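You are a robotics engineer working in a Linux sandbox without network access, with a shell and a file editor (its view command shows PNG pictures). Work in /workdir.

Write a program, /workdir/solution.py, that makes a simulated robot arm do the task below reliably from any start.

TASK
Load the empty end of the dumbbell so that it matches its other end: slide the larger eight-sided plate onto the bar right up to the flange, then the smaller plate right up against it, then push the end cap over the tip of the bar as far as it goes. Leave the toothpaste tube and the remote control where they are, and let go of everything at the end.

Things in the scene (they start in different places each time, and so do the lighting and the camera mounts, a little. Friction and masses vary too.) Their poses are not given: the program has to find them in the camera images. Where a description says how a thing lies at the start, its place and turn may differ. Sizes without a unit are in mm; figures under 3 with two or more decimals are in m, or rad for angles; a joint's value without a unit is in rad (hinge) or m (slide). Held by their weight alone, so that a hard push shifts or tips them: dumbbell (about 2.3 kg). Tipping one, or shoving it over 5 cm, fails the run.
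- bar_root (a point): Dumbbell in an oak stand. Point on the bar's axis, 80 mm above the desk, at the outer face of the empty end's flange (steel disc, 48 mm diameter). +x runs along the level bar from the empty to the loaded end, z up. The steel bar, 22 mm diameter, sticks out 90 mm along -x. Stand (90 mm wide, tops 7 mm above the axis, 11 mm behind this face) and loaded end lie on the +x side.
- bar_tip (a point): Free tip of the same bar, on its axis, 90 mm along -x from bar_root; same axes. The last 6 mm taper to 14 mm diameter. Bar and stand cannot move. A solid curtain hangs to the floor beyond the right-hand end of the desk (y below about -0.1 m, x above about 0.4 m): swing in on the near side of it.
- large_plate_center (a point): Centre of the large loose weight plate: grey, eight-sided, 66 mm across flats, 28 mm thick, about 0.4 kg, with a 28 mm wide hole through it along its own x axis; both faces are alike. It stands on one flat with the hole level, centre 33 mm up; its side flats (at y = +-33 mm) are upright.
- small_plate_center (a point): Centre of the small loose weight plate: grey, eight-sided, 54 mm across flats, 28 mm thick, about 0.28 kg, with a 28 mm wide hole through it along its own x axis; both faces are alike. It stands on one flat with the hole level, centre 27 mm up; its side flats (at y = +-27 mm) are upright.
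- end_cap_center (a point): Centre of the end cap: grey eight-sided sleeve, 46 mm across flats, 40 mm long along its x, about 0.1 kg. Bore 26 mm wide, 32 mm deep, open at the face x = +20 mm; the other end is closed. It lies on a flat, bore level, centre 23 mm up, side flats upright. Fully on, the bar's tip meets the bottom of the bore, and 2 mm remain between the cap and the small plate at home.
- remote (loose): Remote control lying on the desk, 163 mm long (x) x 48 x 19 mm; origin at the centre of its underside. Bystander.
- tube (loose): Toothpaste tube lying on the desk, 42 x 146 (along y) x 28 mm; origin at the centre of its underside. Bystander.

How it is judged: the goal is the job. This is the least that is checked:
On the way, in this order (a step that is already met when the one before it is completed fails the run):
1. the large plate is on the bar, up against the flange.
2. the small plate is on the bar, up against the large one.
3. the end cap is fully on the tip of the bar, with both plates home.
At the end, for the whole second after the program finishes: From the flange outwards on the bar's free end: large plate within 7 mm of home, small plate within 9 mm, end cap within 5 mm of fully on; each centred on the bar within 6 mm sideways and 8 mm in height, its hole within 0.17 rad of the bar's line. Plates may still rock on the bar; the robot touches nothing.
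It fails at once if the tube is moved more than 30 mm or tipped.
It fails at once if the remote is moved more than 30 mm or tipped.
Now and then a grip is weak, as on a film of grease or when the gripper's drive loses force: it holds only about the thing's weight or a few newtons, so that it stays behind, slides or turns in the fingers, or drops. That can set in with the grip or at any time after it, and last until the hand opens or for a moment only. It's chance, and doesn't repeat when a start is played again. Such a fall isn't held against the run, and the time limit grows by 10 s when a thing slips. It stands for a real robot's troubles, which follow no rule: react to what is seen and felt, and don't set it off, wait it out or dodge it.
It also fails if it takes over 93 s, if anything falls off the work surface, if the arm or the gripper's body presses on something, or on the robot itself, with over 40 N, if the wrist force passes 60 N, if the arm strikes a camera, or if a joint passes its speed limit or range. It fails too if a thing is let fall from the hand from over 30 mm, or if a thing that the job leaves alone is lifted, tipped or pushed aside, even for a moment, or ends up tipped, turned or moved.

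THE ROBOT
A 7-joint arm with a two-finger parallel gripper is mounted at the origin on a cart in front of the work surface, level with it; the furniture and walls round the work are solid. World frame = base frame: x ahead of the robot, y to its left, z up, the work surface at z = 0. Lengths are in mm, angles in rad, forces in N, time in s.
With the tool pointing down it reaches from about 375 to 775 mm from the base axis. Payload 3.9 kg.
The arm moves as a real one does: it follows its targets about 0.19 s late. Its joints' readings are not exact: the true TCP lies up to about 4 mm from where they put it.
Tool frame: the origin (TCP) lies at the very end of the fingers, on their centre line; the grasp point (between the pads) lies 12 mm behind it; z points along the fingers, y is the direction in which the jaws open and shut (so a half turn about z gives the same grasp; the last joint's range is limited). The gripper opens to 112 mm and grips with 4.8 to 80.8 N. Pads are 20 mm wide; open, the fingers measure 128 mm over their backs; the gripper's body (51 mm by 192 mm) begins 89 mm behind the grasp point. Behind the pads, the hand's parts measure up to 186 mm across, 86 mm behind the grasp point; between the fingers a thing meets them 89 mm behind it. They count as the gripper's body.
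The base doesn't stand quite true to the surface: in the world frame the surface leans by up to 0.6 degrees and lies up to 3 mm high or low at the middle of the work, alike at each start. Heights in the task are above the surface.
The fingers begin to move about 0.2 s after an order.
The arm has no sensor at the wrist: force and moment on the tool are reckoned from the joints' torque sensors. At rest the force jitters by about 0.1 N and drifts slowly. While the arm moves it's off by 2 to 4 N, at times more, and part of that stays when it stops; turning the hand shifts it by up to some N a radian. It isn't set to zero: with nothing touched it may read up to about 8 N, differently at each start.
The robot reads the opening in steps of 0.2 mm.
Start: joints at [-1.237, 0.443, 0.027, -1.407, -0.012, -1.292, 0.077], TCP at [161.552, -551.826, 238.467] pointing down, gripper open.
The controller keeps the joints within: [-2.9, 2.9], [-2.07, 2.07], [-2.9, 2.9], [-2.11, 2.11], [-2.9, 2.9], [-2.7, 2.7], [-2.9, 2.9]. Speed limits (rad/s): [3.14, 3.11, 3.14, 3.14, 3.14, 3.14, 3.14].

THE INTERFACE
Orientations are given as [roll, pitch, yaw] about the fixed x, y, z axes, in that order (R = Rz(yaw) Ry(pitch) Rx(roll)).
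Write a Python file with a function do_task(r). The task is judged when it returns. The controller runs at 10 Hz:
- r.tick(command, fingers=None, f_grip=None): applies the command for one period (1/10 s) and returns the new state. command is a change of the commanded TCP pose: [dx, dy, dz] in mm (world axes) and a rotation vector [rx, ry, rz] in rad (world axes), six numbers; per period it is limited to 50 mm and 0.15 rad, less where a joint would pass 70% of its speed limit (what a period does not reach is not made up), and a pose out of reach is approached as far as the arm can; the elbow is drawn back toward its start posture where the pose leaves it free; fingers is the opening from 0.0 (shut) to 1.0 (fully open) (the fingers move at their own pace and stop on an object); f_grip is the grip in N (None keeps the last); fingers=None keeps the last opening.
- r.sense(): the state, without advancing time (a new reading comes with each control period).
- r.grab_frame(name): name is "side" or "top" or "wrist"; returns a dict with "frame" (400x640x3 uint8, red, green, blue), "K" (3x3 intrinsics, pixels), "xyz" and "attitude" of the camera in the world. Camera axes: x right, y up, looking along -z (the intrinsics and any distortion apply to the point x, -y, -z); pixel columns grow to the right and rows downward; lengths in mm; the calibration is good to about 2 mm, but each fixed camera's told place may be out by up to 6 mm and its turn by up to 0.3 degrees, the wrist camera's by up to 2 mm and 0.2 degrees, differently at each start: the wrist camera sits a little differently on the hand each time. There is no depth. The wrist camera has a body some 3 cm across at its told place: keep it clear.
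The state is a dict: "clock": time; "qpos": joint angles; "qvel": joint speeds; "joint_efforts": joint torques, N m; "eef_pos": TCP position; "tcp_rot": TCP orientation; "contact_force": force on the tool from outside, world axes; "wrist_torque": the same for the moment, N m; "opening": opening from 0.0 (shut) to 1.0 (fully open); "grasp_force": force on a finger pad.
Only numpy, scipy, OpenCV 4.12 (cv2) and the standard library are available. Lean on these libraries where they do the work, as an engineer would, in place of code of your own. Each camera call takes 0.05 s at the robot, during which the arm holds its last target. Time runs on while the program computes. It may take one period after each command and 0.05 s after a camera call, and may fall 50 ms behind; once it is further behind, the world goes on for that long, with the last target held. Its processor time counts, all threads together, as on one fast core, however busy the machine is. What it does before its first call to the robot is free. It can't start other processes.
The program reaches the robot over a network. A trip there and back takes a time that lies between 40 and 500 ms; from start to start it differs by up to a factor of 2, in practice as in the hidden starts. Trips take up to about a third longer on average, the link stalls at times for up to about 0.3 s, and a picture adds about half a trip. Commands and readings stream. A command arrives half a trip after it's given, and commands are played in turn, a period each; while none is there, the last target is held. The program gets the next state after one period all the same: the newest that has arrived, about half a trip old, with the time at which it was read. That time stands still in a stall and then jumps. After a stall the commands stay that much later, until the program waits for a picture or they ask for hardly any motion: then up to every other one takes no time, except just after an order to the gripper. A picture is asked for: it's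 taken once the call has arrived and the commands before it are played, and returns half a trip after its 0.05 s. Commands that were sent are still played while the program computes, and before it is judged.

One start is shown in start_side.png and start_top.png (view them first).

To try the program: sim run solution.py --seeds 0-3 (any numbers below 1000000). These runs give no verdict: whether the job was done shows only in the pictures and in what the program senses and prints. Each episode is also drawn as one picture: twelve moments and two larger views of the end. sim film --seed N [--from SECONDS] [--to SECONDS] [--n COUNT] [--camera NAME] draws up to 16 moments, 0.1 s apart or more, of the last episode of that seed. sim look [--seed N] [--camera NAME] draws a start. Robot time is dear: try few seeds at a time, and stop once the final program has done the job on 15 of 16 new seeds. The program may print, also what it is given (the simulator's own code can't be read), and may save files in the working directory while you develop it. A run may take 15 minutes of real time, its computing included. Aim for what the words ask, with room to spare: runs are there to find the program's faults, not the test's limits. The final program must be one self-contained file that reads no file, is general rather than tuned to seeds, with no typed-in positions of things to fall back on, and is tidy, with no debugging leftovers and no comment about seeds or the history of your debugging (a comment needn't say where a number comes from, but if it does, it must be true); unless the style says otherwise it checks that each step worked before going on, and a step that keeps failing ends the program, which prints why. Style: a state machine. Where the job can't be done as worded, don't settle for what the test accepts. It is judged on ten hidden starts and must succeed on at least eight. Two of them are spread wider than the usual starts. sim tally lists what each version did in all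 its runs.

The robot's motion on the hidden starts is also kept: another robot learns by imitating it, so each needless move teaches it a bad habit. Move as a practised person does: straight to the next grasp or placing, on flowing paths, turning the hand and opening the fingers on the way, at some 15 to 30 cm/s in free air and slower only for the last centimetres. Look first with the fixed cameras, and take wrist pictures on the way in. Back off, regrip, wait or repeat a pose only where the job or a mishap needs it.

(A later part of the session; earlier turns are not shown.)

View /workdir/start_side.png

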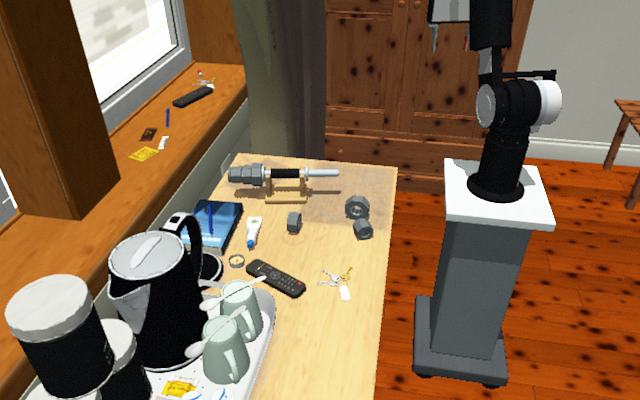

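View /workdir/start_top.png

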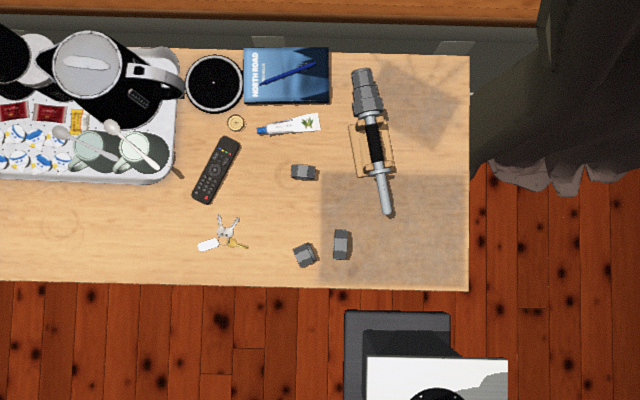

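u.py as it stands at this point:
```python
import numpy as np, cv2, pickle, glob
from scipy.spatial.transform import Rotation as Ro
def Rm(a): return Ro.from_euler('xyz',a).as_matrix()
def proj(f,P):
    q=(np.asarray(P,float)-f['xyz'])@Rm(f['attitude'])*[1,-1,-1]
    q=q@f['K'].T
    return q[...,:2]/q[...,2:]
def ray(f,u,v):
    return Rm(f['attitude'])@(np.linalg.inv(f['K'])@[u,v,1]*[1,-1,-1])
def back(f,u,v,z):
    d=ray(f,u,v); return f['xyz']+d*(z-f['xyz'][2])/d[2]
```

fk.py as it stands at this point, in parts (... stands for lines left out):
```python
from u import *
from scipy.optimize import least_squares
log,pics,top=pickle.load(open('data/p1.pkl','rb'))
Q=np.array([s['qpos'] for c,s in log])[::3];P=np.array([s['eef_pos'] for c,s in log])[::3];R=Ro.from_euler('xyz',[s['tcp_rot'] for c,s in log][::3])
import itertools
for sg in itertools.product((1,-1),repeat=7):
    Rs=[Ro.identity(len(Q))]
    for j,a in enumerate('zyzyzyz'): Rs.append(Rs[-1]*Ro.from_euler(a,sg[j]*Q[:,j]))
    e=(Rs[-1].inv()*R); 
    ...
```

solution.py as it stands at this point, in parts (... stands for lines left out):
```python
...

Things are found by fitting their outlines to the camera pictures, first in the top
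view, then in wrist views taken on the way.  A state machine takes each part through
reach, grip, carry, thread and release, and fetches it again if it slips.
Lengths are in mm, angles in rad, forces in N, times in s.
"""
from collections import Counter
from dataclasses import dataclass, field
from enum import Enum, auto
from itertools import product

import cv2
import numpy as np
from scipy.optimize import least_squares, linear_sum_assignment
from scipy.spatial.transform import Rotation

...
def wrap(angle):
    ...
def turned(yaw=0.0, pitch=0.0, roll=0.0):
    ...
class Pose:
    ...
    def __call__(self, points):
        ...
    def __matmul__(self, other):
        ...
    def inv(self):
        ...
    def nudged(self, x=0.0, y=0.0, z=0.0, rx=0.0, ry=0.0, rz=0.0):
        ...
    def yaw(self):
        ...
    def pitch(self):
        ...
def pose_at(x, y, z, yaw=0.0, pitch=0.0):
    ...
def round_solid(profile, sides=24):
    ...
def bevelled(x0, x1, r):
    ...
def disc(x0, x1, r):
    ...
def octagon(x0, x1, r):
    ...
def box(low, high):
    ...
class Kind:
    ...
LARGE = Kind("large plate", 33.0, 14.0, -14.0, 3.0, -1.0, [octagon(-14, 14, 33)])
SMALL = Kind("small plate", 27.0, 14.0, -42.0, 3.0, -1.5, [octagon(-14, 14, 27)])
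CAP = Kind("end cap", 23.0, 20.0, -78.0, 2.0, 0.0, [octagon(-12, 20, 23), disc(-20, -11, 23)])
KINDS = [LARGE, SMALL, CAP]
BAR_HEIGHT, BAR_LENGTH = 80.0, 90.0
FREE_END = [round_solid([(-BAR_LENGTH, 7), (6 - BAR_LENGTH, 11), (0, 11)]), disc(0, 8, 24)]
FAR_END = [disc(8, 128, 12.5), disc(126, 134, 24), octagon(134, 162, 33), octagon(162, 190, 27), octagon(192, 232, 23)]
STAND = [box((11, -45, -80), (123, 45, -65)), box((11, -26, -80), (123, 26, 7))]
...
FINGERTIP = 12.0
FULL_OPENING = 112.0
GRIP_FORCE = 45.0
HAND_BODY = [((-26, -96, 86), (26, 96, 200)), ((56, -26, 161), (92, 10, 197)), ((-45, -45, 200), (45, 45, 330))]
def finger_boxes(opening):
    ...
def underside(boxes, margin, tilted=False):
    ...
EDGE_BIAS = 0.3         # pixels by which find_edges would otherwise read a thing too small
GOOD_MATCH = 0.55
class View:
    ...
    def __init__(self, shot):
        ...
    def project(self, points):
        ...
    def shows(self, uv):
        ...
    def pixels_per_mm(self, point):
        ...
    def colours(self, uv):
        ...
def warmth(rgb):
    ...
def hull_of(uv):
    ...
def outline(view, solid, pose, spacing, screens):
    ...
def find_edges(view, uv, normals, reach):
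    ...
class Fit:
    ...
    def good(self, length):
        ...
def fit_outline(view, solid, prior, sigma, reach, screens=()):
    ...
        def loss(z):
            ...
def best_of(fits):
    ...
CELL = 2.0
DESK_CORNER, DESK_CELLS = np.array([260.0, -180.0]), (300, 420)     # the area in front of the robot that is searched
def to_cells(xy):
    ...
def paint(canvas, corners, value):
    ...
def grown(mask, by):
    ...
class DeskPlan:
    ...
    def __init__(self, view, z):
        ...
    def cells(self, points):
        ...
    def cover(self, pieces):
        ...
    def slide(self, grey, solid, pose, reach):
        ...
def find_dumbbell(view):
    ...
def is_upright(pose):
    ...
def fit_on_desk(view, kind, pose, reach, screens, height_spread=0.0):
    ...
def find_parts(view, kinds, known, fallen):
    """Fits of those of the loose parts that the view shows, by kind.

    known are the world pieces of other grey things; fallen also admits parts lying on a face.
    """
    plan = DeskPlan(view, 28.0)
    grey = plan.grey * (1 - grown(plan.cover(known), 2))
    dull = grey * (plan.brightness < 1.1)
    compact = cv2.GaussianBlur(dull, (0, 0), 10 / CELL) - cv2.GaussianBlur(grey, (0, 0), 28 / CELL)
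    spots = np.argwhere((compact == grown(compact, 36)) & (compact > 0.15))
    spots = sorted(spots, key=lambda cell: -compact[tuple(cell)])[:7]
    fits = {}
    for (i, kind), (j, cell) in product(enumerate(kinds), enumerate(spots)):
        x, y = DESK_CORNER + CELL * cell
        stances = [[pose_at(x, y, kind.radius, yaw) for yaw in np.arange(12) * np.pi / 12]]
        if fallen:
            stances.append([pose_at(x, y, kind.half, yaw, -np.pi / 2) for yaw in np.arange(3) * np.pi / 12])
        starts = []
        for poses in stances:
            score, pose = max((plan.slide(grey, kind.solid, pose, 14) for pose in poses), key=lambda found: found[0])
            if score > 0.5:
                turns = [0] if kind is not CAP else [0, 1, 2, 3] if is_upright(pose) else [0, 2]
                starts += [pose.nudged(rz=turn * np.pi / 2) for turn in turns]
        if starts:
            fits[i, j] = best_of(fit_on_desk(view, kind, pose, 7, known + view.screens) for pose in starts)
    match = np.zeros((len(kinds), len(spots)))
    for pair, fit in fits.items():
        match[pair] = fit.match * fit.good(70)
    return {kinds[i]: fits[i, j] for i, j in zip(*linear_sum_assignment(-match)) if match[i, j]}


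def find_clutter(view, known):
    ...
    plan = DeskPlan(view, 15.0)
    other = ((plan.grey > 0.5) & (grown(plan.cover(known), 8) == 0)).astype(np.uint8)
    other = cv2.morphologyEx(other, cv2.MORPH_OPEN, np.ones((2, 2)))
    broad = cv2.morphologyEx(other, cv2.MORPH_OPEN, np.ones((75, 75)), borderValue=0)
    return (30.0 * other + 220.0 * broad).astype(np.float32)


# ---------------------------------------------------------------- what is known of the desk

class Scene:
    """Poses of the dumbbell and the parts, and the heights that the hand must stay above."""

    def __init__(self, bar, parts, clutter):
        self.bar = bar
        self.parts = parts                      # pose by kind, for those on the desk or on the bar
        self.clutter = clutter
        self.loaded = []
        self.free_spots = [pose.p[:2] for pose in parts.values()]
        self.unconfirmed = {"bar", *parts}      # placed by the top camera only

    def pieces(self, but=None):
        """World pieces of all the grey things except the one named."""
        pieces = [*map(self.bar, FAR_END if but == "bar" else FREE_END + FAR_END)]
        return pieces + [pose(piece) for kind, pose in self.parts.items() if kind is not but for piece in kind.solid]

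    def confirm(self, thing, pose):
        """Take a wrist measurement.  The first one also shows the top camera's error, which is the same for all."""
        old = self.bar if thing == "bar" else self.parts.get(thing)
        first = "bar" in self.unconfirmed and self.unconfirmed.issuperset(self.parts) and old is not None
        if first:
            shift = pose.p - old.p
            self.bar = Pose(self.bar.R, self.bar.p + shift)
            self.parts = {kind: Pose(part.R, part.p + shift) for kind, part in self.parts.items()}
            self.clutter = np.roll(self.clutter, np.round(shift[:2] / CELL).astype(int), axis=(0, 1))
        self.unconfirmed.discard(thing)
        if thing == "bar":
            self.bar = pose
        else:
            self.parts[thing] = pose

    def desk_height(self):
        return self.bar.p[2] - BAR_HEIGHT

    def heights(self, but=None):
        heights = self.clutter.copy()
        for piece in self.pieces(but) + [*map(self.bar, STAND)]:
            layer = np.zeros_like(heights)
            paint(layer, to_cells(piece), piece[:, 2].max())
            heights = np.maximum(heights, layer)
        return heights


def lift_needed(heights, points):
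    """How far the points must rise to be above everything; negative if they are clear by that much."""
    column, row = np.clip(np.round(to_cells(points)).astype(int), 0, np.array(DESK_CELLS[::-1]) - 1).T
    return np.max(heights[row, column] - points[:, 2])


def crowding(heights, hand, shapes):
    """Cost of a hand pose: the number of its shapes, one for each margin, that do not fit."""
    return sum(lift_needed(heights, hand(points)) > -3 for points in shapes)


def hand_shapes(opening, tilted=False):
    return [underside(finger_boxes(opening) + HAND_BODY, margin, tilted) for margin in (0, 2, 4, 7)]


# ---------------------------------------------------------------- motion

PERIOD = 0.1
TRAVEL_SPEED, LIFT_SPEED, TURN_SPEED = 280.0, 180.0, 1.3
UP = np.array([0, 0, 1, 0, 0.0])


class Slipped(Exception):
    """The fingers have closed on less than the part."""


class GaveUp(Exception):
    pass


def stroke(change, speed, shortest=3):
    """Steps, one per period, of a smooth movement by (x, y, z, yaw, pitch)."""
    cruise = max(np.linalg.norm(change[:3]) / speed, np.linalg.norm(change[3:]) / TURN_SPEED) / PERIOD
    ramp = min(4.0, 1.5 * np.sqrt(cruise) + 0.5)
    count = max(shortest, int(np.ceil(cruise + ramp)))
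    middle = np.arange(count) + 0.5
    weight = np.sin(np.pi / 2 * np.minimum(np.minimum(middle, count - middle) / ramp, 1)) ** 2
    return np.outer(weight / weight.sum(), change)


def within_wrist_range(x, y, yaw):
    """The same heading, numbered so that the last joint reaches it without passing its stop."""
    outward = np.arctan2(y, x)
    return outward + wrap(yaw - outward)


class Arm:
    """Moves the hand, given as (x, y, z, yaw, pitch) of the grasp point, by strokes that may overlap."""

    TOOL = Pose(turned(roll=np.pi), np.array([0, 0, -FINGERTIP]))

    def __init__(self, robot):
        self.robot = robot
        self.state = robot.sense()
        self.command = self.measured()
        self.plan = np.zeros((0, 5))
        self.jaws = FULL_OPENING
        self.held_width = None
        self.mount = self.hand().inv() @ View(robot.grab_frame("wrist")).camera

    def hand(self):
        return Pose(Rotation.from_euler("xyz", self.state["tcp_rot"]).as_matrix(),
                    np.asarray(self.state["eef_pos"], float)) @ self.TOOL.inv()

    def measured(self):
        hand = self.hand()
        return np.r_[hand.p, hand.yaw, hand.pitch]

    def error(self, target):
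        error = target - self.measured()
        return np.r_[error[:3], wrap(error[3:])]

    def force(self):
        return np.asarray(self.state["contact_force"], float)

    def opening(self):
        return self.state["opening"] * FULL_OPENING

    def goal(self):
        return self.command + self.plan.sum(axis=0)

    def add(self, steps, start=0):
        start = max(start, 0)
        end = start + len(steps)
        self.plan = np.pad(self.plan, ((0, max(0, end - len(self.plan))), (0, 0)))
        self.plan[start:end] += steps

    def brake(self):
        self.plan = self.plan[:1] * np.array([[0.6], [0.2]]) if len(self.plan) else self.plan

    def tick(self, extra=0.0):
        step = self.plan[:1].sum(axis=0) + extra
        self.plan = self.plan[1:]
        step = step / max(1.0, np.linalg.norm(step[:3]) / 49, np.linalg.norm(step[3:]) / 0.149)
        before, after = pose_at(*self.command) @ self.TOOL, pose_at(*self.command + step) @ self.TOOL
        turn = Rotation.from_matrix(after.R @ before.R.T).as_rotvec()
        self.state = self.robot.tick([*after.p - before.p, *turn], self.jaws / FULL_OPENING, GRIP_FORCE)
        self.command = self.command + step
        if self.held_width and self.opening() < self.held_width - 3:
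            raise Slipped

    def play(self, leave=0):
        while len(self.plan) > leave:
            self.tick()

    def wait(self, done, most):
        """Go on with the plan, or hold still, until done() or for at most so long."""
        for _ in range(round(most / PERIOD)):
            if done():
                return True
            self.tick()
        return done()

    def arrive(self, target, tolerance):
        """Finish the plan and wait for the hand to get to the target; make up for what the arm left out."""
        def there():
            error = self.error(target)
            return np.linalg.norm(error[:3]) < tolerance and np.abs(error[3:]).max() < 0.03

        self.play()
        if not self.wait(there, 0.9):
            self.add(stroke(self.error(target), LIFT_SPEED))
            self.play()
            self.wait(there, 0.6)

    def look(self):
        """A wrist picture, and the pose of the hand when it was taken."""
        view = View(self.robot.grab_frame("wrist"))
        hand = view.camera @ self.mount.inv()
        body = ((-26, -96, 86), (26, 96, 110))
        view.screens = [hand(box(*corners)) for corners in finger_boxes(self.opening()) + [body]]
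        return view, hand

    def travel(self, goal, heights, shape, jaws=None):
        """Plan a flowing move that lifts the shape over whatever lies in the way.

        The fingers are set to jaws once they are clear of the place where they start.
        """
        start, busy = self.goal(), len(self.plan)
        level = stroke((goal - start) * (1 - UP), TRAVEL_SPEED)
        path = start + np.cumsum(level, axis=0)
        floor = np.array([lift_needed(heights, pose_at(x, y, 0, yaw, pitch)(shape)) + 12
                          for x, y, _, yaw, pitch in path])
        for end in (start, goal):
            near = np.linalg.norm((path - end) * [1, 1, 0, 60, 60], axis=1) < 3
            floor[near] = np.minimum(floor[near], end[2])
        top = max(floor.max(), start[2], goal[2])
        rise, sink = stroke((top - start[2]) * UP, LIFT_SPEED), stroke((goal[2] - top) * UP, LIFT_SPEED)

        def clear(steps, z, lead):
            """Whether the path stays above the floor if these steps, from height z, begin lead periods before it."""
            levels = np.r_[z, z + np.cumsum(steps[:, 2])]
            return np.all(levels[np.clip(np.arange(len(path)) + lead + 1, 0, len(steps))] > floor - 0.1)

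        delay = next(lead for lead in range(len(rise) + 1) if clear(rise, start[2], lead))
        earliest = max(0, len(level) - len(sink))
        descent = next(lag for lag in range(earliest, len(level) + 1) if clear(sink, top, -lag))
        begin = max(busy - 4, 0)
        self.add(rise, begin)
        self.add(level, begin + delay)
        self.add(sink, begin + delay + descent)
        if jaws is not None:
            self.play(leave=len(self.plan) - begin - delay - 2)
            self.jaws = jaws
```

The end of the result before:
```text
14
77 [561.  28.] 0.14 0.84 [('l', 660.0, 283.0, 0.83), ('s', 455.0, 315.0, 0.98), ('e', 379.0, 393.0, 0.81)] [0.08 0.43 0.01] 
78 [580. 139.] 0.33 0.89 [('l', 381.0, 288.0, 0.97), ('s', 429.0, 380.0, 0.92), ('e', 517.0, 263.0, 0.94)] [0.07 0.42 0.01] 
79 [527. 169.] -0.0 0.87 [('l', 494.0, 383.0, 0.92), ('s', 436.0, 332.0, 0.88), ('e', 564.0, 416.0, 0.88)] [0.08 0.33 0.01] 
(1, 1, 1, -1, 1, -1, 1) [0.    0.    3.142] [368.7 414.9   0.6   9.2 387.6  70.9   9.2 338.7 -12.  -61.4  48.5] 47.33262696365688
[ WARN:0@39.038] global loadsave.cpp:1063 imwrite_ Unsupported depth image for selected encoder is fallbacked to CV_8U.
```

```bash
cd /workdir; cat > fk.py <<'E'
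from u import *
log,pics,top=pickle.load(open('data/p1.pkl','rb'))
Q=np.array([s['qpos'] for c,s in log]);P=np.array([s['eef_pos'] for c,s in log])
sg=(1, 1, 1, -1, 1, -1, 1)
Rs=[Ro.identity(len(Q))]
for j,a in enumerate('zyzyzyz'): Rs.append(Rs[-1]*Ro.from_euler(a,sg[j]*Q[:,j]))
cols=[(0,2),(1,0),(1,1),(2,0),(3,0),(3,1),(3,2),(4,0),(5,0),(5,1),(5,2),(6,0),(7,0),(7,1),(7,2)]
A=np.concatenate([Rs[i].as_matrix()[:,:,c][:,:,None] for i,c in cols],2).reshape(-1,len(cols))
x=np.linalg.lstsq(A,P.ravel(),rcond=None)[0]; print(list(zip(cols,x.round(1).tolist())),np.abs(A@x-P.ravel()).max())
E
python3 fk.py; diff <(sed -E 's/, 0\.[0-9]+\)/)/g; s/\] \[0.*//' t4.out) <(sed -E 's/, 0\.[0-9]+\)/)/g; s/\] \[0.*//' t4b.out)
```

```text
[((0, 2), 276.6), ((1, 0), 0.0), ((1, 1), 76.4), ((2, 0), -0.0), ((3, 0), 0.0), ((3, 1), -68.7), ((3, 2), 465.6), ((4, 0), -0.0), ((5, 0), 0.0), ((5, 1), -46.3), ((5, 2), 386.9), ((6, 0), 0.0), ((7, 0), 0.0), ((7, 1), 0.0), ((7, 2), 351.4)] 9.094947017729282e-13
13c13
< 12 [527.  64.] 0.05 0.85 [('l', 519.0, 203.0), ('s', 485.0, 360.0), ('e', 536.0, 297.0)
---
> 12 [527.  64.] 0.05 0.85 [('l', 519.0, 203.0), ('s', 485.0, 359.0), ('e', 536.0, 297.0)
15c15
< 14 [527.  12.] 0.38 0.9 [('l', 544.0, 360.0), ('s', 487.0, 428.0), ('e', 560.0, 230.0)
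---
> 14 [527.  12.] 0.38 0.9 [('l', 544.0, 360.0), ('s', 487.0, 428.0), ('e', 559.0, 230.0)
20,21c20,21
< 19 [591.  30.] 0.05 0.84 [('l', 373.0, 355.0), ('s', 619.0, 341.0), ('e', 451.0, 412.0)
< 20 [522. 121.] 0.23 0.89 [('l', 534.0, 329.0), ('s', 682.0, 264.0), ('e', 418.0, 292.0)
---
> 19 [591.  30.] 0.05 0.84 [('l', 373.0, 354.0), ('s', 619.0, 341.0), ('e', 451.0, 412.0)
> 20 [522. 121.] 0.23 0.9 [('l', 534.0, 329.0), ('s', 682.0, 264.0), ('e', 418.0, 292.0)
26c26
< 25 [614.  20.] 0.13 0.84 [('l', 382.0, 413.0), ('s', 521.0, 414.0), ('e', 543.0, 201.0)
---
> 25 [614.  20.] 0.13 0.84 [('l', 382.0, 412.0), ('s', 521.0, 414.0), ('e', 543.0, 201.0)
28c28
< 27 [558.  44.] 0.11 0.83 [('l', 581.0, 187.0), ('s', 540.0, 277.0), ('e', 403.0, 414.0)
---
> 27 [558.  44.] 0.11 0.83 [('l', 581.0, 187.0), ('s', 540.0, 277.0), ('e', 403.0, 413.0)
30c30
< 29 [539.  28.] 0.11 0.9 [('l', 560.0, 245.0), ('s', 541.0, 375.0), ('e', 533.0, 472.0)
---
> 29 [539.  28.] 0.11 0.9 [('l', 560.0, 245.0), ('s', 540.0, 375.0), ('e', 533.0, 472.0)
32c32
< 31 [562.  45.] 0.19 0.86 [('l', 524.0, 326.0), ('s', 542.0, 484.0), ('e', 378.0, 327.0)
---
> 31 [562.  45.] 0.19 0.86 [('l', 525.0, 326.0), ('s', 542.0, 484.0), ('e', 378.0, 327.0)
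40c40
< 39 [645.  62.] 0.14 0.87 [('l', 550.0, 325.0), ('s', 642.0, 321.0), ('e', 471.0, 223.0)
---
> 39 [645.  62.] 0.14 0.87 [('l', 550.0, 325.0), ('s', 642.0, 320.0), ('e', 471.0, 223.0)
46c46
< 45 [513.  20.] 0.34 0.89 [('l', 495.0, 290.0), ('s', 540.0, 393.0), ('e', 427.0, 374.0)
---
> 45 [513.  20.] 0.34 0.89 [('l', 495.0, 290.0), ('s', 540.0, 393.0), ('e', 426.0, 374.0)
49,50c49,50
< 48 [523.  18.] 0.3 0.84 [('l', 444.0, 225.0), ('s', 355.0, 399.0), ('e', 536.0, 355.0)
< 49 [596.  76.] 0.22 0.89 [('l', 484.0, 353.0), ('s', 407.0, 221.0), ('e', 664.0, 284.0)
---
> 48 [523.  18.] 0.31 0.84 [('l', 444.0, 225.0), ('s', 355.0, 399.0), ('e', 536.0, 355.0)
> 49 [596.  76.] 0.23 0.89 [('l', 484.0, 353.0), ('s', 407.0, 221.0), ('e', 664.0, 284.0)
72c72
< 71 [595. 171.] 0.24 0.86 [('l', 437.0, 296.0), ('s', 581.0, 454.0), ('e', 568.0, 373.0)
---
> 71 [595. 171.] 0.24 0.86 [('l', 437.0, 296.0), ('s', 582.0, 455.0), ('e', 568.0, 373.0)
80c80
< 79 [527. 169.] -0.0 0.87 [('l', 494.0, 383.0), ('e', 564.0, 416.0)
---
> 79 [527. 169.] -0.0 0.87 [('l', 494.0, 383.0), ('s', 436.0, 332.0), ('e', 564.0, 416.0)
```

```bash
cd /workdir; python3 - <<'E'
s=open('solution.py').read()
i=s.index("# ---------------------------------------------------------------- what is known of the desk")
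s=s[:i]+'''# ---------------------------------------------------------------- what is known of the desk

class Scene:
    """Poses of the dumbbell and the parts, and the heights that the hand must stay above."""

    def __init__(self, bar, parts, clutter):
        self.bar = bar
        self.loose = parts          # pose in the world, by kind
        self.hung = {}              # pose in the bar's axes, by kind
        self.clutter = clutter
        self.top_error = None       # what to add to a place seen by the top camera
        self.first_spots = [pose.p[:2] for pose in parts.values()]

    def learn_top_error(self, shift):
        """The first wrist measurement corrects everything that the top camera placed."""
        if self.top_error is None:
            self.top_error = shift
            self.bar = Pose(self.bar.R, self.bar.p + shift)
            self.loose = {kind: Pose(pose.R, pose.p + shift) for kind, pose in self.loose.items()}
            self.clutter = np.roll(self.clutter, np.round(shift[:2] / CELL).astype(int), axis=(0, 1))

    def load(self, but=None):
        """Pieces of the parts on the bar, in the bar's axes."""
        return [pose(piece) for kind, pose in self.hung.items() if kind is not but for piece in kind.solid]

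    def dumbbell(self, but=None):
        return [self.bar(piece) for piece in FREE_END + FAR_END + self.load(but)]

    def loose_pieces(self, but=None):
        return [pose(piece) for kind, pose in self.loose.items() if kind is not but for piece in kind.solid]

    def desk_height(self):
        return self.bar.p[2] - BAR_HEIGHT

    def heights(self, but=None):
        heights = self.clutter.copy()
        for piece in self.dumbbell(but) + self.loose_pieces(but) + [*map(self.bar, STAND)]:
            layer = np.zeros_like(heights)
            paint(layer, to_cells(piece), piece[:, 2].max())
            heights = np.maximum(heights, layer)
        return heights


def lift_needed(heights, points):
    """How far the points must rise to be above everything; negative if they are clear by that much."""
    column, row = np.clip(np.round(to_cells(points)).astype(int), 0, np.array(DESK_CELLS[::-1]) - 1).T
    return np.max(heights[row, column] - points[:, 2])


@cache
def hand_shape(opening, margin, tilted=False):
    return underside(finger_boxes(opening) + HAND_BODY, margin, tilted)


def part_shape(kind, margin):
    """A lattice of points that fills the part, grown by margin."""
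    x, y = (np.linspace(-size - margin, size + margin, count) for size, count in ((kind.half, 5), (kind.radius, 8)))
    return np.array(list(product(x, y, y)))


def crowding(heights, place, opening):
    """0 if the hand has room to spare in this place, up to 4 if it does not fit at all."""
    hand = pose_at(*place)
    for fits, margin in enumerate((7, 4, 2, 0)):
        if lift_needed(heights, hand(hand_shape(opening, margin, abs(place[4]) > 0.2))) < -1.5:
            return fits
    return 4


def heading(x, y, yaw):
    """The same yaw, numbered so that the last joint gets there without passing its stop."""
    outward = np.arctan2(y, x)
    return outward + wrap(yaw - outward)


def comfortable(place):
    """Whether the arm reaches this place with a tilted hand, well away from its limits."""
    x, y, _, yaw, pitch = place
    shoulder_to_wrist = np.linalg.norm(pose_at(*place)((0, 0, 340)) - (0, 0, 277))
    return abs(pitch) < 0.2 or (440 < shoulder_to_wrist < 790 and abs(yaw - np.arctan2(y, x)) < 2.2)


@dataclass
class Grasp:
    place: np.ndarray       # x, y, z, yaw, pitch of the hand
    width: float            # of the part between the jaws
    opening: float          # of the jaws on the way down
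    loadable: bool          # otherwise it only serves to stand the part up in a better place


def choose_grasp(scene, kind, yaw_now):
    """The grasp with the most room around the hand and the least turning."""
    pose, heights = scene.loose[kind], scene.heights(but=kind)
    options = []        # (cost, grasp)

    def offer(cost, point, yaw, pitch, width, loadable):
        place = np.r_[point, heading(*point[:2], yaw), pitch]
        cost += 0.5 * (abs(place[3] - yaw_now) + abs(place[3] - scene.bar.yaw)) + 100 * (not comfortable(place))
        options.extend((cost + 0.3 * (9 - gap), Grasp(place, width, width + 2 * gap, loadable)) for gap in (9, 6, 4))

    if is_upright(pose):
        for turn, higher in product([0] if kind is CAP else [0, np.pi], (0, 5, 9)):
            point = pose.nudged(rz=turn)((kind.hold_at, 0, 0)) + (0, 0, higher)
            offer(0.2 * higher, point, pose.yaw + turn, 0, 2 * kind.radius, True)
        for turn in (-np.pi / 2, np.pi / 2):
            offer(35, pose.p + (0, 0, kind.radius / 2), pose.yaw + turn, 0, 2 * kind.half, False)
    else:
        for turn, pitch in product(np.arange(8) * np.pi / 4, (-np.pi / 4, 0, np.pi / 4)):
            point = pose.p + (0, 0, 21 - kind.half)
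            offer(0 if pitch else 25, point, pose.yaw + turn, pitch, 2 * kind.radius, False)
    best_cost, best = np.inf, None
    for cost, grasp in sorted(options, key=lambda option: option[0]):
        if cost < best_cost:
            cost += 10 * crowding(heights, grasp.place, grasp.opening)
            if cost < best_cost:
                best_cost, best = cost, grasp
    return best


def choose_rest(scene, kind, in_hand, pitch, opening, now):
    """Where the hand, with this pitch, puts the part down so that there is room to take it again."""
    heights = scene.heights(but=kind)
    lowest = (pose_at(0, 0, 0, 0, pitch) @ in_hand)(np.concatenate(kind.solid))[:, 2].min()
    spots = scene.first_spots + [(spot + now[:2]) / 2 for spot in scene.first_spots]
    spots += [np.mean(scene.first_spots, axis=0)]
    ring = np.array([(r * np.cos(a), r * np.sin(a), 0) for r in (0, 15, 30, 45) for a in np.arange(16) * np.pi / 8])

    def cost(place):
        footprint = lift_needed(heights, ring + (*place[:2], 0)) > 0
        return (100 * (footprint or not comfortable(place)) + 10 * crowding(heights, place, opening)
                + 5 * crowding(heights, place * (1, 1, 1, 1, 0), opening)
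                + np.linalg.norm(place[:2] - now[:2]) / 100 + abs(place[3] - now[3]) + abs(place[3] - scene.bar.yaw))

    return min((np.r_[spot, scene.desk_height() - lowest, np.arctan2(spot[1], spot[0]) + turn, pitch]
                for spot, turn in product(spots, np.arange(-4, 5) * 0.5)), key=cost)


# ---------------------------------------------------------------- motion

PERIOD = 0.1
TRAVEL_SPEED, LIFT_SPEED, TURN_SPEED = 280.0, 180.0, 1.3
RAMP = 4                                    # periods to get up to speed
UP = np.array([0, 0, 1, 0, 0.0])


class Slipped(Exception):
    """The fingers have closed on less than the part."""


def stroke(change, speed):
    """Steps, one per period, of a smooth movement by (x, y, z, yaw, pitch)."""
    cruise = max(np.linalg.norm(change[:3]) / speed, np.linalg.norm(change[3:]) / TURN_SPEED) / PERIOD
    ramp = min(RAMP, 1.5 * np.sqrt(cruise) + 0.5)
    count = max(2, int(np.ceil(cruise + ramp)))
    middle = np.arange(count) + 0.5
    weight = np.sin(np.pi / 2 * np.minimum(np.minimum(middle, count - middle) / ramp, 1)) ** 2
    return np.outer(weight / weight.sum(), change)


class Arm:
    """Moves the hand, whose place is (x, y, z, yaw, pitch) of the grasp point, by strokes that may overlap."""

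    TOOL = Pose(turned(roll=np.pi), np.array([0, 0, -FINGERTIP]))

    def __init__(self, robot):
        self.robot = robot
        self.state = robot.sense()
        self.command = self.measured()
        self.plan = np.zeros((0, 5))
        self.jaws = FULL_OPENING
        self.held_width = None
        self.mount = self.hand().inv() @ View(robot.grab_frame("wrist")).camera

    def hand(self):
        tool = Pose(Rotation.from_euler("xyz", self.state["tcp_rot"]).as_matrix(), np.array(self.state["eef_pos"]))
        return tool @ self.TOOL.inv()

    def measured(self):
        hand = self.hand()
        return np.r_[hand.p, hand.yaw, hand.pitch]

    def error(self, target):
        error = target - self.measured()
        return np.r_[error[:3], wrap(error[3:])]

    def force(self):
        return np.array(self.state["contact_force"])

    def opening(self):
        return self.state["opening"] * FULL_OPENING

    def goal(self):
        return self.command + self.plan.sum(axis=0)

    def add(self, steps, start=0):
        end = start + len(steps)
        self.plan = np.pad(self.plan, ((0, max(0, end - len(self.plan))), (0, 0)))
        self.plan[start:end] += steps

    def brake(self):
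        self.plan = np.outer([0.6, 0.2], self.plan[:1].sum(axis=0))

    def tick(self, shift=(0, 0, 0)):
        """Play one period of the plan, plus a shift."""
        step = self.plan[:1].sum(axis=0) + np.r_[shift, 0, 0]
        share = 1 / max(1, np.linalg.norm(step[:3]) / 48, np.linalg.norm(step[3:]) / 0.148)
        self.plan = self.plan[1:]
        if share < 1:
            self.add([step * (1 - share)])
        before = pose_at(*self.command) @ self.TOOL
        self.command = self.command + step * share
        after = pose_at(*self.command) @ self.TOOL
        turn = Rotation.from_matrix(after.R @ before.R.T).as_rotvec()
        self.state = self.robot.tick([*after.p - before.p, *turn], self.jaws / FULL_OPENING, GRIP_FORCE)
        if self.held_width and self.opening() < self.held_width - 3:
            raise Slipped

    def play(self, leave=0):
        while len(self.plan) > leave:
            self.tick()

    def wait(self, done, most):
        """Go on with the plan, or hold still, until done() or for at most so long."""
        for _ in range(round(most / PERIOD)):
            if done():
                return True
            self.tick()
        return done()

    def arrive(self, target):
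        """Finish the plan and see that the hand is about to be at the target; make up for what the arm left out."""
        def there():
            error = self.error(target)
            return np.linalg.norm(error[:2]) < 2.5 and abs(error[2]) < 7 and np.abs(error[3:]).max() < 0.03

        self.play()
        if not self.wait(there, 1.0):
            self.add(stroke(self.error(target), LIFT_SPEED / 2))
            self.play()
        return self.wait(there, 0.8)

    def feel_down(self, most):
        """Lower the hand slowly until it meets something, by at most so much."""
        before = self.force()[2]
        for _ in range(int(most / 2)):
            self.tick((0, 0, -2))
            if self.force()[2] > before + 5:
                break

    def look(self):
        """A wrist picture, and the pose of the hand when it was taken."""
        view = View(self.robot.grab_frame("wrist"))
        hand = view.camera @ self.mount.inv()
        body = ((-26, -96, 86), (26, 96, 110))
        view.screens = [hand(box(*corners)) for corners in [body] + finger_boxes(self.opening())]
        return view, hand

    def travel(self, goal, heights, shape, jaws=None):
        """Plan a flowing move that lifts the shape over whatever lies in the way.

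        The fingers are set to jaws once they have left the place where they start.
        """
        start = self.goal()
        level = stroke((goal - start) * (1 - UP), TRAVEL_SPEED)
        path = start + np.cumsum(level, axis=0)
        floor = np.array([lift_needed(heights, pose_at(*place * (1 - UP))(shape)) + 10 for place in path])
        at_start, at_goal = (np.linalg.norm((path - end) * (1, 1, 0, 60, 60), axis=1) < 3 for end in (start, goal))
        floor[at_start | at_goal] = 0
        top = max(floor.max(), start[2], goal[2])
        earliest = max(len(self.plan) - RAMP, 0)
        self.add(stroke((top - start[2]) * UP, LIFT_SPEED))
        sink = stroke((goal[2] - top) * UP, LIFT_SPEED)

        def clear(z, steps, lead):
            """Whether the path stays above the floor if these steps, from height z, begin lead periods before it."""
            levels = z + np.r_[0, np.cumsum(steps[:, 2])]
            return np.all(levels[np.clip(np.arange(len(path)) + lead + 1, 0, len(steps))] > floor - 0.1)

        begin = next(k for k in range(earliest, len(self.plan) + 1) if clear(self.command[2], self.plan, k))
        descent = next(k for k in range(max(0, len(level) - len(sink)), len(level) + 1) if clear(top, sink, -k))
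        self.add(level, begin)
        self.add(sink, begin + descent)
        if jaws is not None:
            self.play(leave=max(len(self.plan) - begin - 1, 2))
            self.jaws = jaws


# ---------------------------------------------------------------- the job

SWING_POINT = np.array([385.0, -110.0, 200.0])      # on the near side of the curtain
HOVER = 85.0            # height above a grasp from which the part is measured
RUN_UP = 22.0           # gap between part and tip at which both are measured
SQUEEZE = 12.0          # how far inside the part's width the jaws are sent


class State(Enum):
    SURVEY = auto()     # find everything with the top camera and start the swing to the desk
    REACH = auto()      # go above the part and measure it
    GRIP = auto()       # go down and close
    CARRY = auto()      # bring it before the tip; measure the bar and the part in the hand
    THREAD = auto()     # slide it along the bar until it stops
    RELEASE = auto()    # let go, rise, and see whether it is home
    REGRIP = auto()     # take hold of a part that hangs on the bar short of home
    SLIPPED = auto()    # find out whether anything is left in the hand
    SET_DOWN = auto()   # stand a badly held or fallen part up on the desk
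    SEARCH = auto()     # look for a part that is not where it should be
    DONE = auto()


MOST_TRIES = 6          # of any one state for any one part


class GaveUp(Exception):
    pass


class Job:
    def __init__(self, robot):
        self.robot = robot
        self.arm = Arm(robot)
        self.scene = None
        self.todo = list(KINDS)
        self.grasp = None
        self.in_hand = None         # pose of the held part in the hand's axes
        self.bar_measured = False
        self.trouble = "nothing went wrong"

    @property
    def kind(self):
        return self.todo[0]

    def run(self):
        state, tries = State.SURVEY, Counter()
        while state is not State.DONE:
            tries[state, self.kind] += 1
            if tries[state, self.kind] > MOST_TRIES:
                raise GaveUp(f"{state.name} keeps failing for the {self.kind.name}; last, {self.trouble}")
            try:
                state = getattr(self, state.name.lower())()
            except Slipped:
                state = self.mishap("it slipped in the fingers", State.SLIPPED)

    def mishap(self, what, next_state):
        self.trouble = what
        print(f"{self.arm.state['clock']:.1f} s, {self.kind.name}: {what}")
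        return next_state

    # -- measuring

    def measure_bar(self, view, screens=()):
        scene = self.scene
        sigma, reach = ((4, 4, 0.7, 0, 0, 0.01), 8) if self.bar_measured else ((10, 10, 3, 0, 0, 0.02), 18)
        screens = [*view.screens, *screens, *map(scene.bar, scene.load() + FAR_END[:1]), *scene.loose_pieces()]
        fit = fit_outline(view, FREE_END, scene.bar, sigma, reach, screens)
        if fit.good(50):
            scene.learn_top_error(fit.pose.p - scene.bar.p)
            scene.bar, self.bar_measured = fit.pose, True
        return fit.good(50)

    def measure_loose(self, view, kind):
        scene = self.scene
        pose = scene.loose.get(kind)
        if pose is None or not view.shows(view.project(pose.p)):
            return False
        screens = view.screens + scene.dumbbell() + scene.loose_pieces(but=kind)
        reach = 18 if scene.top_error is None else 12
        fit = fit_on_desk(view, kind, pose, reach, screens, 2.0)
        if kind is CAP and fit.match < 0.88:
            turns = (1, 2, 3) if is_upright(pose) else (2,)
            others = [fit_on_desk(view, kind, pose.nudged(rz=turn * np.pi / 2), reach, screens, 2.0) for turn in turns]
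            fit = best_of([fit] + [other for other in others if other.match > fit.match + 0.04])
        seen = fit.good(110) and abs(fit.pose.p[2] - pose.p[2]) < 9
        if seen:
            scene.learn_top_error(fit.pose.p - pose.p)
            scene.loose[kind] = fit.pose
        return seen

    def measure_held(self, view, hand):
        """Update in_hand; if the part is not where it was gripped, try places to which it may have slid."""
        def fit_from(prior):
            return fit_outline(view, self.kind.solid, hand @ prior, (3, 2, 3, 0.01, 0.04, 0.01), 5, screens)

        screens = view.screens[:1] + self.scene.dumbbell()
        fit = fit_from(self.in_hand)
        if fit.match < 0.75:
            slid = [fit_from(self.in_hand.nudged(x=x, z=z, ry=pitch))
                    for x, z, pitch in product((0, -7), (0, -9, -18), (-0.35, 0, 0.35))]
            fit = best_of([fit] + [other for other in slid if other.match > fit.match + 0.1])
        if fit.good(60):
            self.in_hand = hand.inv() @ fit.pose
        return fit.good(60)

    def measure_hung(self, view, places):
        """Look for the part on the bar near any of these x, and note it if it is there."""
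        scene, kind = self.scene, self.kind
        rest = FREE_END + scene.load(but=kind)
        screens = view.screens + scene.dumbbell(but=kind)
        fit = best_of(fit_outline(view, kind.solid, scene.bar.nudged(x=x, z=-kind.play, rx=roll),
                                  (6, 2, 1, 0.15, 0.05, 0.05), 7, screens) for x, roll in places)
        hung = scene.bar.inv() @ fit.pose
        if not (fit.good(60) and abs(hung.p[1]) < 5 and abs(hung.p[2] + kind.play) < 5):
            return False
        screens = view.screens + [*map(fit.pose, kind.solid), scene.bar(FAR_END[0])]
        moved = fit_outline(view, rest, scene.bar, (2, 1, 0, 0, 0, 0.005), 6, screens)
        if moved.good(60):
            scene.bar = moved.pose
        scene.hung[kind] = scene.bar.inv() @ fit.pose
        return True

    # -- helpers for the states

    def place_on_axis(self, x):
        """The hand's place that holds the part level on the bar's axis at x."""
        bar, pitch = self.scene.bar, -self.in_hand.pitch
        pitch *= abs(pitch) > 0.04
        return np.r_[bar((x, 0, 0)) - turned(bar.yaw, pitch) @ self.in_hand.p, bar.yaw, pitch]

    def on_axis(self, hand):
        """The held part's centre in the bar's axes."""
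        return self.scene.bar.inv()(hand(self.in_hand.p))

    def mouth(self):
        """x of the part's centre when its face reaches the tip."""
        return -BAR_LENGTH - self.kind.half

    def close_on(self, pose, width):
        """Close the jaws and return whether they hold a thing of that width."""
        arm = self.arm
        arm.jaws = width - SQUEEZE
        arm.wait(lambda: arm.opening() < width + 1 and arm.state["grasp_force"] > GRIP_FORCE / 2, 1.2)
        if abs(arm.opening() - width) > 3:
            return False
        arm.held_width = width
        held = arm.hand().inv() @ pose
        self.in_hand = Pose(held.R, held.p * (1, 0, 1))
        return True

    def let_go(self, rise):
        """Open the jaws and start rising."""
        arm = self.arm
        arm.held_width, arm.jaws = None, self.grasp.opening
        if not arm.wait(lambda: arm.opening() > self.grasp.width + 3, 2.0):
            raise GaveUp(f"the fingers do not open from the {self.kind.name}")
        arm.add(stroke(rise * UP, LIFT_SPEED))

    def travel_holding(self, goal):
        """Plan the way for the held part, first drawing it out if it lies under the bar."""
        arm, scene = self.arm, self.scene
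        part = self.in_hand(part_shape(self.kind, 5))
        x, y, z = scene.bar.inv()(pose_at(*arm.goal())(part)).T
        below = (x > -BAR_LENGTH) & (x < 0) & (np.abs(y) < 14)
        if below.any() and z.mean() < -30:
            arm.add(stroke(np.r_[scene.bar.R @ (-BAR_LENGTH - x.max() - 5, 0, 1), 0, 0], LIFT_SPEED / 3))
            arm.play()
        tilted = max(abs(goal[4]), abs(arm.command[4])) > 0.2
        shape = np.vstack([hand_shape(self.grasp.width, 7, tilted), part])
        arm.travel(goal, scene.heights(), shape)

    # -- the states

    def survey(self):
        view = View(self.robot.grab_frame("top"))
        bar = find_dumbbell(view)
        if not bar.good(150):
            return self.mishap("the top camera does not show the dumbbell", State.SURVEY)
        self.scene = scene = Scene(bar.pose, {}, None)
        parts = {kind: fit.pose for kind, fit in find_parts(view, KINDS, scene.dumbbell(), fallen=False).items()}
        if LARGE not in parts:
            return self.mishap("the top camera does not show it", State.SURVEY)
        self.scene = scene = Scene(bar.pose, parts, None)
        scene.clutter = find_clutter(view, scene.dumbbell() + scene.loose_pieces())
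        start = self.arm.command
        yaw = (start[3] + choose_grasp(scene, LARGE, start[3]).place[3]) / 2
        self.arm.add(stroke(np.r_[SWING_POINT, yaw, 0] - start, TRAVEL_SPEED))
        self.arm.play(leave=RAMP)
        return State.REACH

    def reach(self):
        arm, scene, kind = self.arm, self.scene, self.kind
        if kind not in scene.loose:
            return self.mishap("its place is not known", State.SEARCH)
        planned = choose_grasp(scene, kind, arm.goal()[3])
        hover = planned.place + HOVER * UP
        shape = hand_shape(max(planned.opening, arm.jaws), 7, max(abs(hover[4]), abs(arm.command[4])) > 0.2)
        arm.travel(hover, scene.heights(), shape, planned.opening)
        if scene.top_error is None:
            arm.wait(lambda: arm.hand().p[1] > scene.bar.p[1] or len(arm.plan) < 6, 5.0)
            self.measure_bar(arm.look()[0])
        arm.play(leave=1)
        view, _ = arm.look()
        if not self.measure_loose(view, kind):
            return self.mishap("the wrist camera does not show it where it was", State.SEARCH)
        self.grasp = choose_grasp(scene, kind, planned.place[3])
        aside = (self.grasp.place - arm.goal()) * (1 - UP)
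        if np.linalg.norm(aside[:2]) > 25 or np.abs(aside[3:]).max() > 0.4:
            return self.mishap("it lies differently than it seemed to", State.REACH)
        arm.jaws = self.grasp.opening
        sideways = stroke(aside, LIFT_SPEED / 2)
        arm.add(sideways)
        arm.add(stroke(self.grasp.place - arm.goal(), LIFT_SPEED * 0.8), max(len(sideways) - 3, 0))
        for other in self.todo[1:]:
            arm.tick()
            self.measure_loose(view, other)
        return State.GRIP

    def grip(self):
        if not self.arm.arrive(self.grasp.place):
            return self.mishap("the hand does not get down to it", State.SEARCH)
        if not self.close_on(self.scene.loose.pop(self.kind), self.grasp.width):
            return self.mishap(f"the jaws closed to {self.arm.opening():.0f} mm", State.SEARCH)
        if not self.grasp.loadable:
            return State.SET_DOWN
        self.in_hand = Pose(np.eye(3), self.in_hand.p)
        return State.CARRY

    def carry(self):
        arm = self.arm
        self.travel_holding(self.place_on_axis(self.mouth() - RUN_UP))
        arm.play()
        view, hand = arm.look()
        if not self.measure_held(view, hand):
            return self.mishap("the wrist camera does not show it in the hand", State.SET_DOWN)
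        x, _, z = self.in_hand.p
        if not (-5 < x < 6 and -16 < z < 8 and abs(self.in_hand.pitch) < 0.17):
            return self.mishap("it has moved too far in the fingers", State.SET_DOWN)
        if not self.measure_bar(view, [*map(hand @ self.in_hand, self.kind.solid)]):
            return self.mishap("the wrist camera does not show the tip of the bar", State.CARRY)
        arm.add(stroke(self.place_on_axis(self.mouth() - 6) - arm.goal(), 60))
        arm.play(leave=1)
        return State.THREAD

    def thread(self):
        arm, kind, bar = self.arm, self.kind, self.scene.bar
        speed, lined_up, forces = 20.0, False, [bar.R.T @ arm.force()]
        for count in range(80):
            sent, now = self.on_axis(pose_at(*arm.goal())), self.on_axis(arm.hand())
            force = bar.R.T @ arm.force()
            if now[0] < kind.home - 4:
                if np.median(forces, axis=0)[0] - force[0] > 9:
                    break
                forces.append(force)
            elif np.median(forces[-4:], axis=0)[0] - force[0] > 3.5 or sent[0] > kind.home + 5:
                return State.RELEASE
            lined_up = lined_up or np.linalg.norm(now[1:]) < 1.2 or count > 12
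            speed = min(speed + 20, 80, 12 + 4 * max(kind.home - 7 - sent[0], 0)) if lined_up else 0.0
            trim = np.clip(sent[1:] - 0.2 * now[1:], -5, 5) - sent[1:]
            arm.tick(bar.R @ np.r_[speed * PERIOD, trim])
        if now[0] > self.mouth() + 26:
            return self.mishap("it sticks on the bar", State.RELEASE)
        arm.add(stroke(self.place_on_axis(self.mouth() - RUN_UP) - arm.goal(), 60))
        arm.play()
        return self.mishap("it catches on the tip", State.CARRY)

    def release(self):
        arm, kind = self.arm, self.kind
        x = self.on_axis(arm.hand())[0]
        self.let_go(rise=65)
        arm.play(leave=2)
        if not self.measure_hung(arm.look()[0], [(x, 0)]):
            return self.mishap("the wrist camera does not show it on the bar", State.SEARCH)
        return self.judge_hung()

    def judge_hung(self):
        short = self.kind.home - self.scene.hung[self.kind].p[0]
        if short > 2.0:
            return self.mishap(f"it hangs {short:.0f} mm short of home", State.REGRIP)
        self.todo.pop(0)
        if self.todo:
            return State.REACH
        self.arm.play()
        return State.DONE

    def regrip(self):
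        arm, scene, kind = self.arm, self.scene, self.kind
        pose = scene.bar @ scene.hung[kind]
        place = np.r_[pose.p + scene.bar.R @ (kind.hold_at, 0, 0), scene.bar.yaw, 0]
        self.grasp = Grasp(place, 2 * kind.radius, 2 * kind.radius + 18, True)
        arm.travel(place, scene.heights(), hand_shape(self.grasp.opening, 4), self.grasp.opening)
        del scene.hung[kind]
        if not (arm.arrive(place) and self.close_on(pose, self.grasp.width)):
            return self.mishap("the jaws did not get hold of it on the bar", State.SEARCH)
        self.in_hand = Pose(np.eye(3), self.in_hand.p)
        arm.add(stroke(self.place_on_axis(self.on_axis(arm.hand())[0]) - arm.goal(), 20))
        arm.play()
        return State.THREAD

    def slipped(self):
        arm = self.arm
        arm.held_width = None
        arm.brake()
        if arm.wait(lambda: arm.opening() < arm.jaws + 2 and not len(arm.plan), 0.8):
            return State.SEARCH
        x, y, z = self.on_axis(arm.hand())
        return State.RELEASE if x > self.mouth() + 20 and np.hypot(y, z) < 8 else State.SET_DOWN

    def set_down(self):
        arm, scene, kind = self.arm, self.scene, self.kind
        axis = self.in_hand.R[:, 0]
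        pitch = wrap(2 * np.arctan2(axis[2], axis[0])) / 2 if abs(axis[1]) < 0.7 else 0.0
        pitch *= abs(pitch) < 1.0
        rest = choose_rest(scene, kind, self.in_hand, pitch, self.grasp.opening, arm.goal())
        margin = 25.0 if self.grasp.loadable else 8.0
        self.travel_holding(rest + margin * UP)
        arm.arrive(rest + margin * UP)
        arm.feel_down(margin + 4)
        scene.loose[kind] = level(arm.hand() @ self.in_hand)
        self.let_go(rise=HOVER)
        arm.play(leave=2)
        return State.REACH

    def search(self):
        arm, scene, kind = self.arm, self.scene, self.kind
        arm.held_width, arm.jaws = None, max(arm.jaws, 2 * kind.radius + 14)
        arm.wait(lambda: arm.opening() > arm.jaws - 8, 1.0)
        scene.loose.pop(kind, None)
        scene.hung.pop(kind, None)
        arm.add(stroke((max(190, arm.goal()[2]) - arm.goal()[2]) * UP, LIFT_SPEED))
        arm.play()
        view, _ = arm.look()
        places = list(product(np.arange(kind.home, -BAR_LENGTH - 1, -12), (0, np.pi / 8)))
        if view.shows(view.project(scene.bar((-BAR_LENGTH / 2, 0, 0)))) and self.measure_hung(view, places):
            return self.judge_hung()
        found = {kind: fit.pose for kind, fit in find_parts(view, self.todo, scene.dumbbell(), fallen=True).items()}
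        if kind not in found:
            arm.travel(np.r_[SWING_POINT, -0.3, 0], scene.heights(), hand_shape(arm.jaws, 7, True))
            arm.play()
            shift = np.zeros(3) if scene.top_error is None else scene.top_error
            view = View(self.robot.grab_frame("top"))
            view.camera = Pose(view.camera.R, view.camera.p + shift * (1, 1, 0))
            fits = find_parts(view, self.todo, scene.dumbbell(), fallen=True)
            found.update({kind: fit.pose for kind, fit in fits.items()})
        scene.loose.update(found)
        return State.REACH if kind in found else self.mishap("no camera shows it", State.SEARCH)


def level(pose):
    """The nearest pose in which a part can rest on the desk."""
    if is_upright(pose):
        return pose_at(*pose.p, np.arctan2(pose.R[1, 0], pose.R[0, 0]))
    return pose_at(*pose.p, pose.yaw, -np.sign(pose.R[2, 0]) * np.pi / 2)


def do_task(r):
    try:
        Job(r).run()
        print("Both plates and the end cap are home.")
    except GaveUp as reason:
        print(f"Giving up: {reason}.")
'''
s=s.replace("from dataclasses import dataclass, field","from dataclasses import dataclass").replace("from itertools import","from functools import cache\nfrom itertools import")
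s=s.replace('''        starts = []
        for poses in stances:
            score, pose = max((plan.slide(grey, kind.solid, pose, 14) for pose in poses), key=lambda found: found[0])
            if score > 0.5:
                turns = [0] if kind is not CAP else [0, 1, 2, 3] if is_upright(pose) else [0, 2]
                starts += [pose.nudged(rz=turn * np.pi / 2) for turn in turns]
        if starts:
            fits[i, j] = best_of(fit_on_desk(view, kind, pose, 7, known + view.screens) for pose in starts)
''','''        for poses in stances:
            score, pose = max((plan.slide(grey, kind.solid, pose, 14) for pose in poses), key=lambda found: found[0])
            guesses.append((i, j, score, pose))
    fits = {}
    for i, j, score, pose in guesses:
        if score > max(0.5, 0.8 * max(guess[2] for guess in guesses if guess[0] == i)):
            turns = [0] if kinds[i] is not CAP else [0, 1, 2, 3] if is_upright(pose) else [0, 2]
            tries = [fit_on_desk(view, kinds[i], pose.nudged(rz=turn * np.pi / 2), 7, known + view.screens)
                     for turn in turns]
            fits[i, j] = best_of(tries + [fits.get((i, j), tries[0])])
''').replace('''    fits = {}
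    for (i, kind), (j, cell)''','''    guesses = []
    for (i, kind), (j, cell)''')
open('solution.py','w').write(s)
E
cat > devtail.py <<'E'

import pickle as _pk, time as _tm, traceback as _tb
_LOG=dict(ticks=[],pics=[],fits=[],ev=[])
class _R:
    def __init__(s,r): s.r=r; s.job=None; s.st=''
    def sense(s): return s.r.sense()
    def tick(s,c,f=None,g=None):
        if _HOOK: c,f,g=_HOOK(s,c,f,g)
        st=s.r.tick(c,f,g); j=s.job
        ax=(j.on_axis(pose_at(*j.arm.command)),j.on_axis(j.arm.hand())) if s.st=='thread' else None
        _LOG['ticks'].append((s.st,j.arm.command.copy(),f,st,ax,j.scene.bar.yaw)); return st
    def grab_frame(s,n):
        f=s.r.grab_frame(n); _LOG['pics'].append((s.st,n,f,s.r.sense()['clock'])); return f
_HOOK=None
_fo=fit_outline
def fit_outline(view,solid,prior,sigma,reach,screens=()):
    F=_fo(view,solid,prior,sigma,reach,screens)
    _LOG['fits'].append((len(_LOG['pics'])-1,solid,(prior.R,prior.p),(F.pose.R,F.pose.p),F.match,F.length,list(screens),sigma,reach)); return F
def do_task(r):
    R=_R(r); j=Job(R); R.job=j
    def wrapm(n,state):
        m=getattr(j,n)
        def w(*a):
            if state: R.st=n; _LOG['ev'].append(f"{j.arm.state['clock']:.1f} {n} {j.kind.name}")
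            k=len(_LOG['fits']); out=m(*a)
            if not state and len(_LOG['fits'])>k:
                ms=[(round(float(f[4]),2),int(f[5])) for f in _LOG['fits'][k:]][:5]
                p={'measure_bar':lambda:j.scene.bar,'measure_loose':lambda:j.scene.loose.get(a[1]),'measure_held':lambda:j.in_hand,'measure_hung':lambda:j.scene.hung.get(j.kind)}[n]()
                _LOG['ev'].append(f"     {n} {a[1].name if n=='measure_loose' else ''} {out} {ms} "+(f"{p.p.round(1)} yaw {p.yaw:.3f} pitch {p.pitch:.3f} roll {np.arcsin(p.R[2,1]):.3f}" if p else '')+(f" bar {j.scene.bar.p.round(1)}" if n=='measure_hung' else ''))
            if n=='reach' and j.grasp: _LOG['ev'].append(f"     grasp {j.grasp.place.round(2)} open {j.grasp.opening} {j.grasp.loadable}")
            if n=='grip' and j.in_hand: _LOG['ev'].append(f"     in_hand {j.in_hand.p.round(1)} opening {j.arm.opening():.1f}")
            return out
        setattr(j,n,w)
    for s in State:
        if s is not State.DONE: wrapm(s.name.lower(),True)
    for n in ('measure_bar','measure_loose','measure_held','measure_hung'): wrapm(n,False)
    try: j.run(); print('DONE',round(j.arm.state['clock'],1))
    except GaveUp as e: print('GAVEUP',e)
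    except Exception: print(_tb.format_exc())
    finally:
        nm=f"{_LOG['pics'][1][2]['xyz'][0]:.2f}"
        print('log',nm); _pk.dump(_LOG,open(f'/workdir/data/r_{nm}.pkl','wb'))
        if _VERBOSE: print('\n'.join(_LOG['ev']))
_VERBOSE=True
E
cat solution.py devtail.py > dev.py; sim run dev.py --seeds 0
```

```text
seed 0: ran (1.79 s, 0.26 s of it while the program computed)
  peaks (forces smoothed over 0.04 s; joint_speed as a share of its limit): {'wrist_N': 0.02, 'joint_speed': 0.0}
  printed:
    Traceback (most recent call last):
      File "/workdir/dev.py", line 1086, in do_task
        try: j.run(); print('DONE',round(j.arm.state['clock'],1))
             ~~~~~^^
      File "/workdir/dev.py", line 740, in run
        state = getattr(self, state.name.lower())()
      File "/workdir/dev.py", line 1074, in w
        k=len(_LOG['fits']); out=m(*a)
                                 ~^^^^
      File "/workdir/dev.py", line 874, in survey
        yaw = (start[3] + choose_grasp(scene, LARGE, start[3]).place[3]) / 2
                          ~~~~~~~~~~~~^^^^^^^^^^^^^^^^^^^^^^^^
      File "/workdir/dev.py", line 515, in choose_grasp
        cost += 10 * crowding(heights, grasp.place, grasp.opening)
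                     ~~~~~~~~^^^^^^^^^^^^^^^^^^^^^^^^^^^^^^^^^^^^^
      File "/workdir/dev.py", line 466, in crowding
        if lift_needed(heights, hand(hand_shape(opening, margin, abs(place[4]) > 0.2))) < -1.5:
                                     ~~~~~~~~~~^^^^^^^^^^^^^^^^^^^^^^^^^^^^^^^^^^^^^^
      File "/workdir/dev.py", line 453, in hand_shape
        return underside(finger_boxes(opening) + HAND_BODY, margin, tilted)
      File "/workdir/dev.py", line 129, in underside
        for face in [(x, y, z[:1])] + [(x[[0, -1]], y, z)] * tilted:
                                      ~~~~~~~~~~~~~~~~~~~~~^~~~~~~~
    TypeError: can't multiply sequence by non-int of type 'numpy.bool'
    
    log 417.50
    0.0 survey large plate
1 run
```

```bash
cd /workdir; sed -i 's/\[(x\[\[0, -1\]\], y, z)\] \* tilted:/([(x[[0, -1]], y, z)] if tilted else []):/' solution.py; cat solution.py devtail.py > dev.py; sim run dev.py --seeds 0
```

```text
seed 0: ran (30.77 s, 0.28 s of it while the program computed)
  peaks (forces smoothed over 0.04 s; joint_speed as a share of its limit): {'wrist_N': 20.41, 'joint_speed': 0.5}
  printed:
    DONE 29.4
    log 417.50
    0.0 survey large plate
    2.3 reach large plate
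         measure_bar  True [(0.9, 282)] [484.7 151.1  80.9] yaw 0.022 pitch -0.000 roll 0.000
         measure_loose large plate True [(0.97, 210)] [500.  402.   35.1] yaw 2.101 pitch -0.000 roll 0.000
         measure_loose small plate True [(0.95, 188)] [423.9 286.5  27.5] yaw 1.703 pitch -0.000 roll 0.000
         grasp [499.51 402.82  35.13  -1.04   0.  ] open 84.0 True
    4.9 grip large plate
         in_hand [0.5 0.  0.3] opening 65.8
    6.3 carry large plate
         measure_held  True [(0.92, 134)] [ 0.6 -0.9 -0.2] yaw 0.003 pitch 0.008 roll 0.008
         measure_bar  True [(0.99, 180)] [485.  151.5  81.1] yaw 0.021 pitch -0.000 roll 0.000
    8.8 thread large plate
    11.1 release large plate
         measure_hung  True [(0.91, 140), (0.0, 0)] [-10.8  -1.6  -3.9] yaw -0.010 pitch -0.011 roll -0.090 bar [485.  151.5  81.1]
    12.0 reach small plate
         measure_loose small plate True [(0.98, 176)] [422.6 288.5  26. ] yaw 1.704 pitch -0.000 roll 0.000
         measure_loose end cap True [(0.96, 210)] [603.2 268.7  24.2] yaw -0.993 pitch -0.000 roll 0.000
         grasp [422.43 290.03  26.04  -1.44   0.  ] open 72.0 True
    13.9 grip small plate
         in_hand [0.8 0.  0.9] opening 53.8
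    15.5 carry small plate
         measure_held  True [(0.92, 119)] [ 1.  -0.9  1.6] yaw 0.003 pitch 0.012 roll 0.005
         measure_bar  True [(0.99, 146)] [489.  151.8  81. ] yaw 0.022 pitch -0.000 roll 0.000
    18.0 thread small plate
    19.9 release small plate
         measure_hung  True [(0.97, 87), (0.64, 114)] [-39.8  -1.7  -4.1] yaw -0.001 pitch -0.003 roll -0.048 bar [488.2 152.4  81. ]
    20.7 reach end cap
         measure_loose end cap True [(0.94, 170)] [601.9 266.4  23.3] yaw -0.994 pitch -0.000 roll 0.000
         grasp [601.93 266.43  23.32  -0.99   0.  ] open 64.0 True
    21.9 grip end cap
         in_hand [-0.4  0.   1.6] opening 45.7
    23.6 carry end cap
         measure_held  True [(0.94, 121)] [ 0.2 -0.9  2.3] yaw 0.001 pitch 0.007 roll 0.003
         measure_bar  True [(0.99, 91)] [491.5 152.   80.9] yaw 0.024 pitch -0.000 roll 0.000
    26.3 thread end cap
    27.9 release end cap
         measure_hung  True [(0.94, 83), (0.72, 187)] [-76.   -0.9  -3.7] yaw -0.013 pitch -0.060 roll -0.005 bar [491.8 152.7  80.9]
seed 0 drawn, picture: /workdir/pics/film_5_0.png
1 run
```

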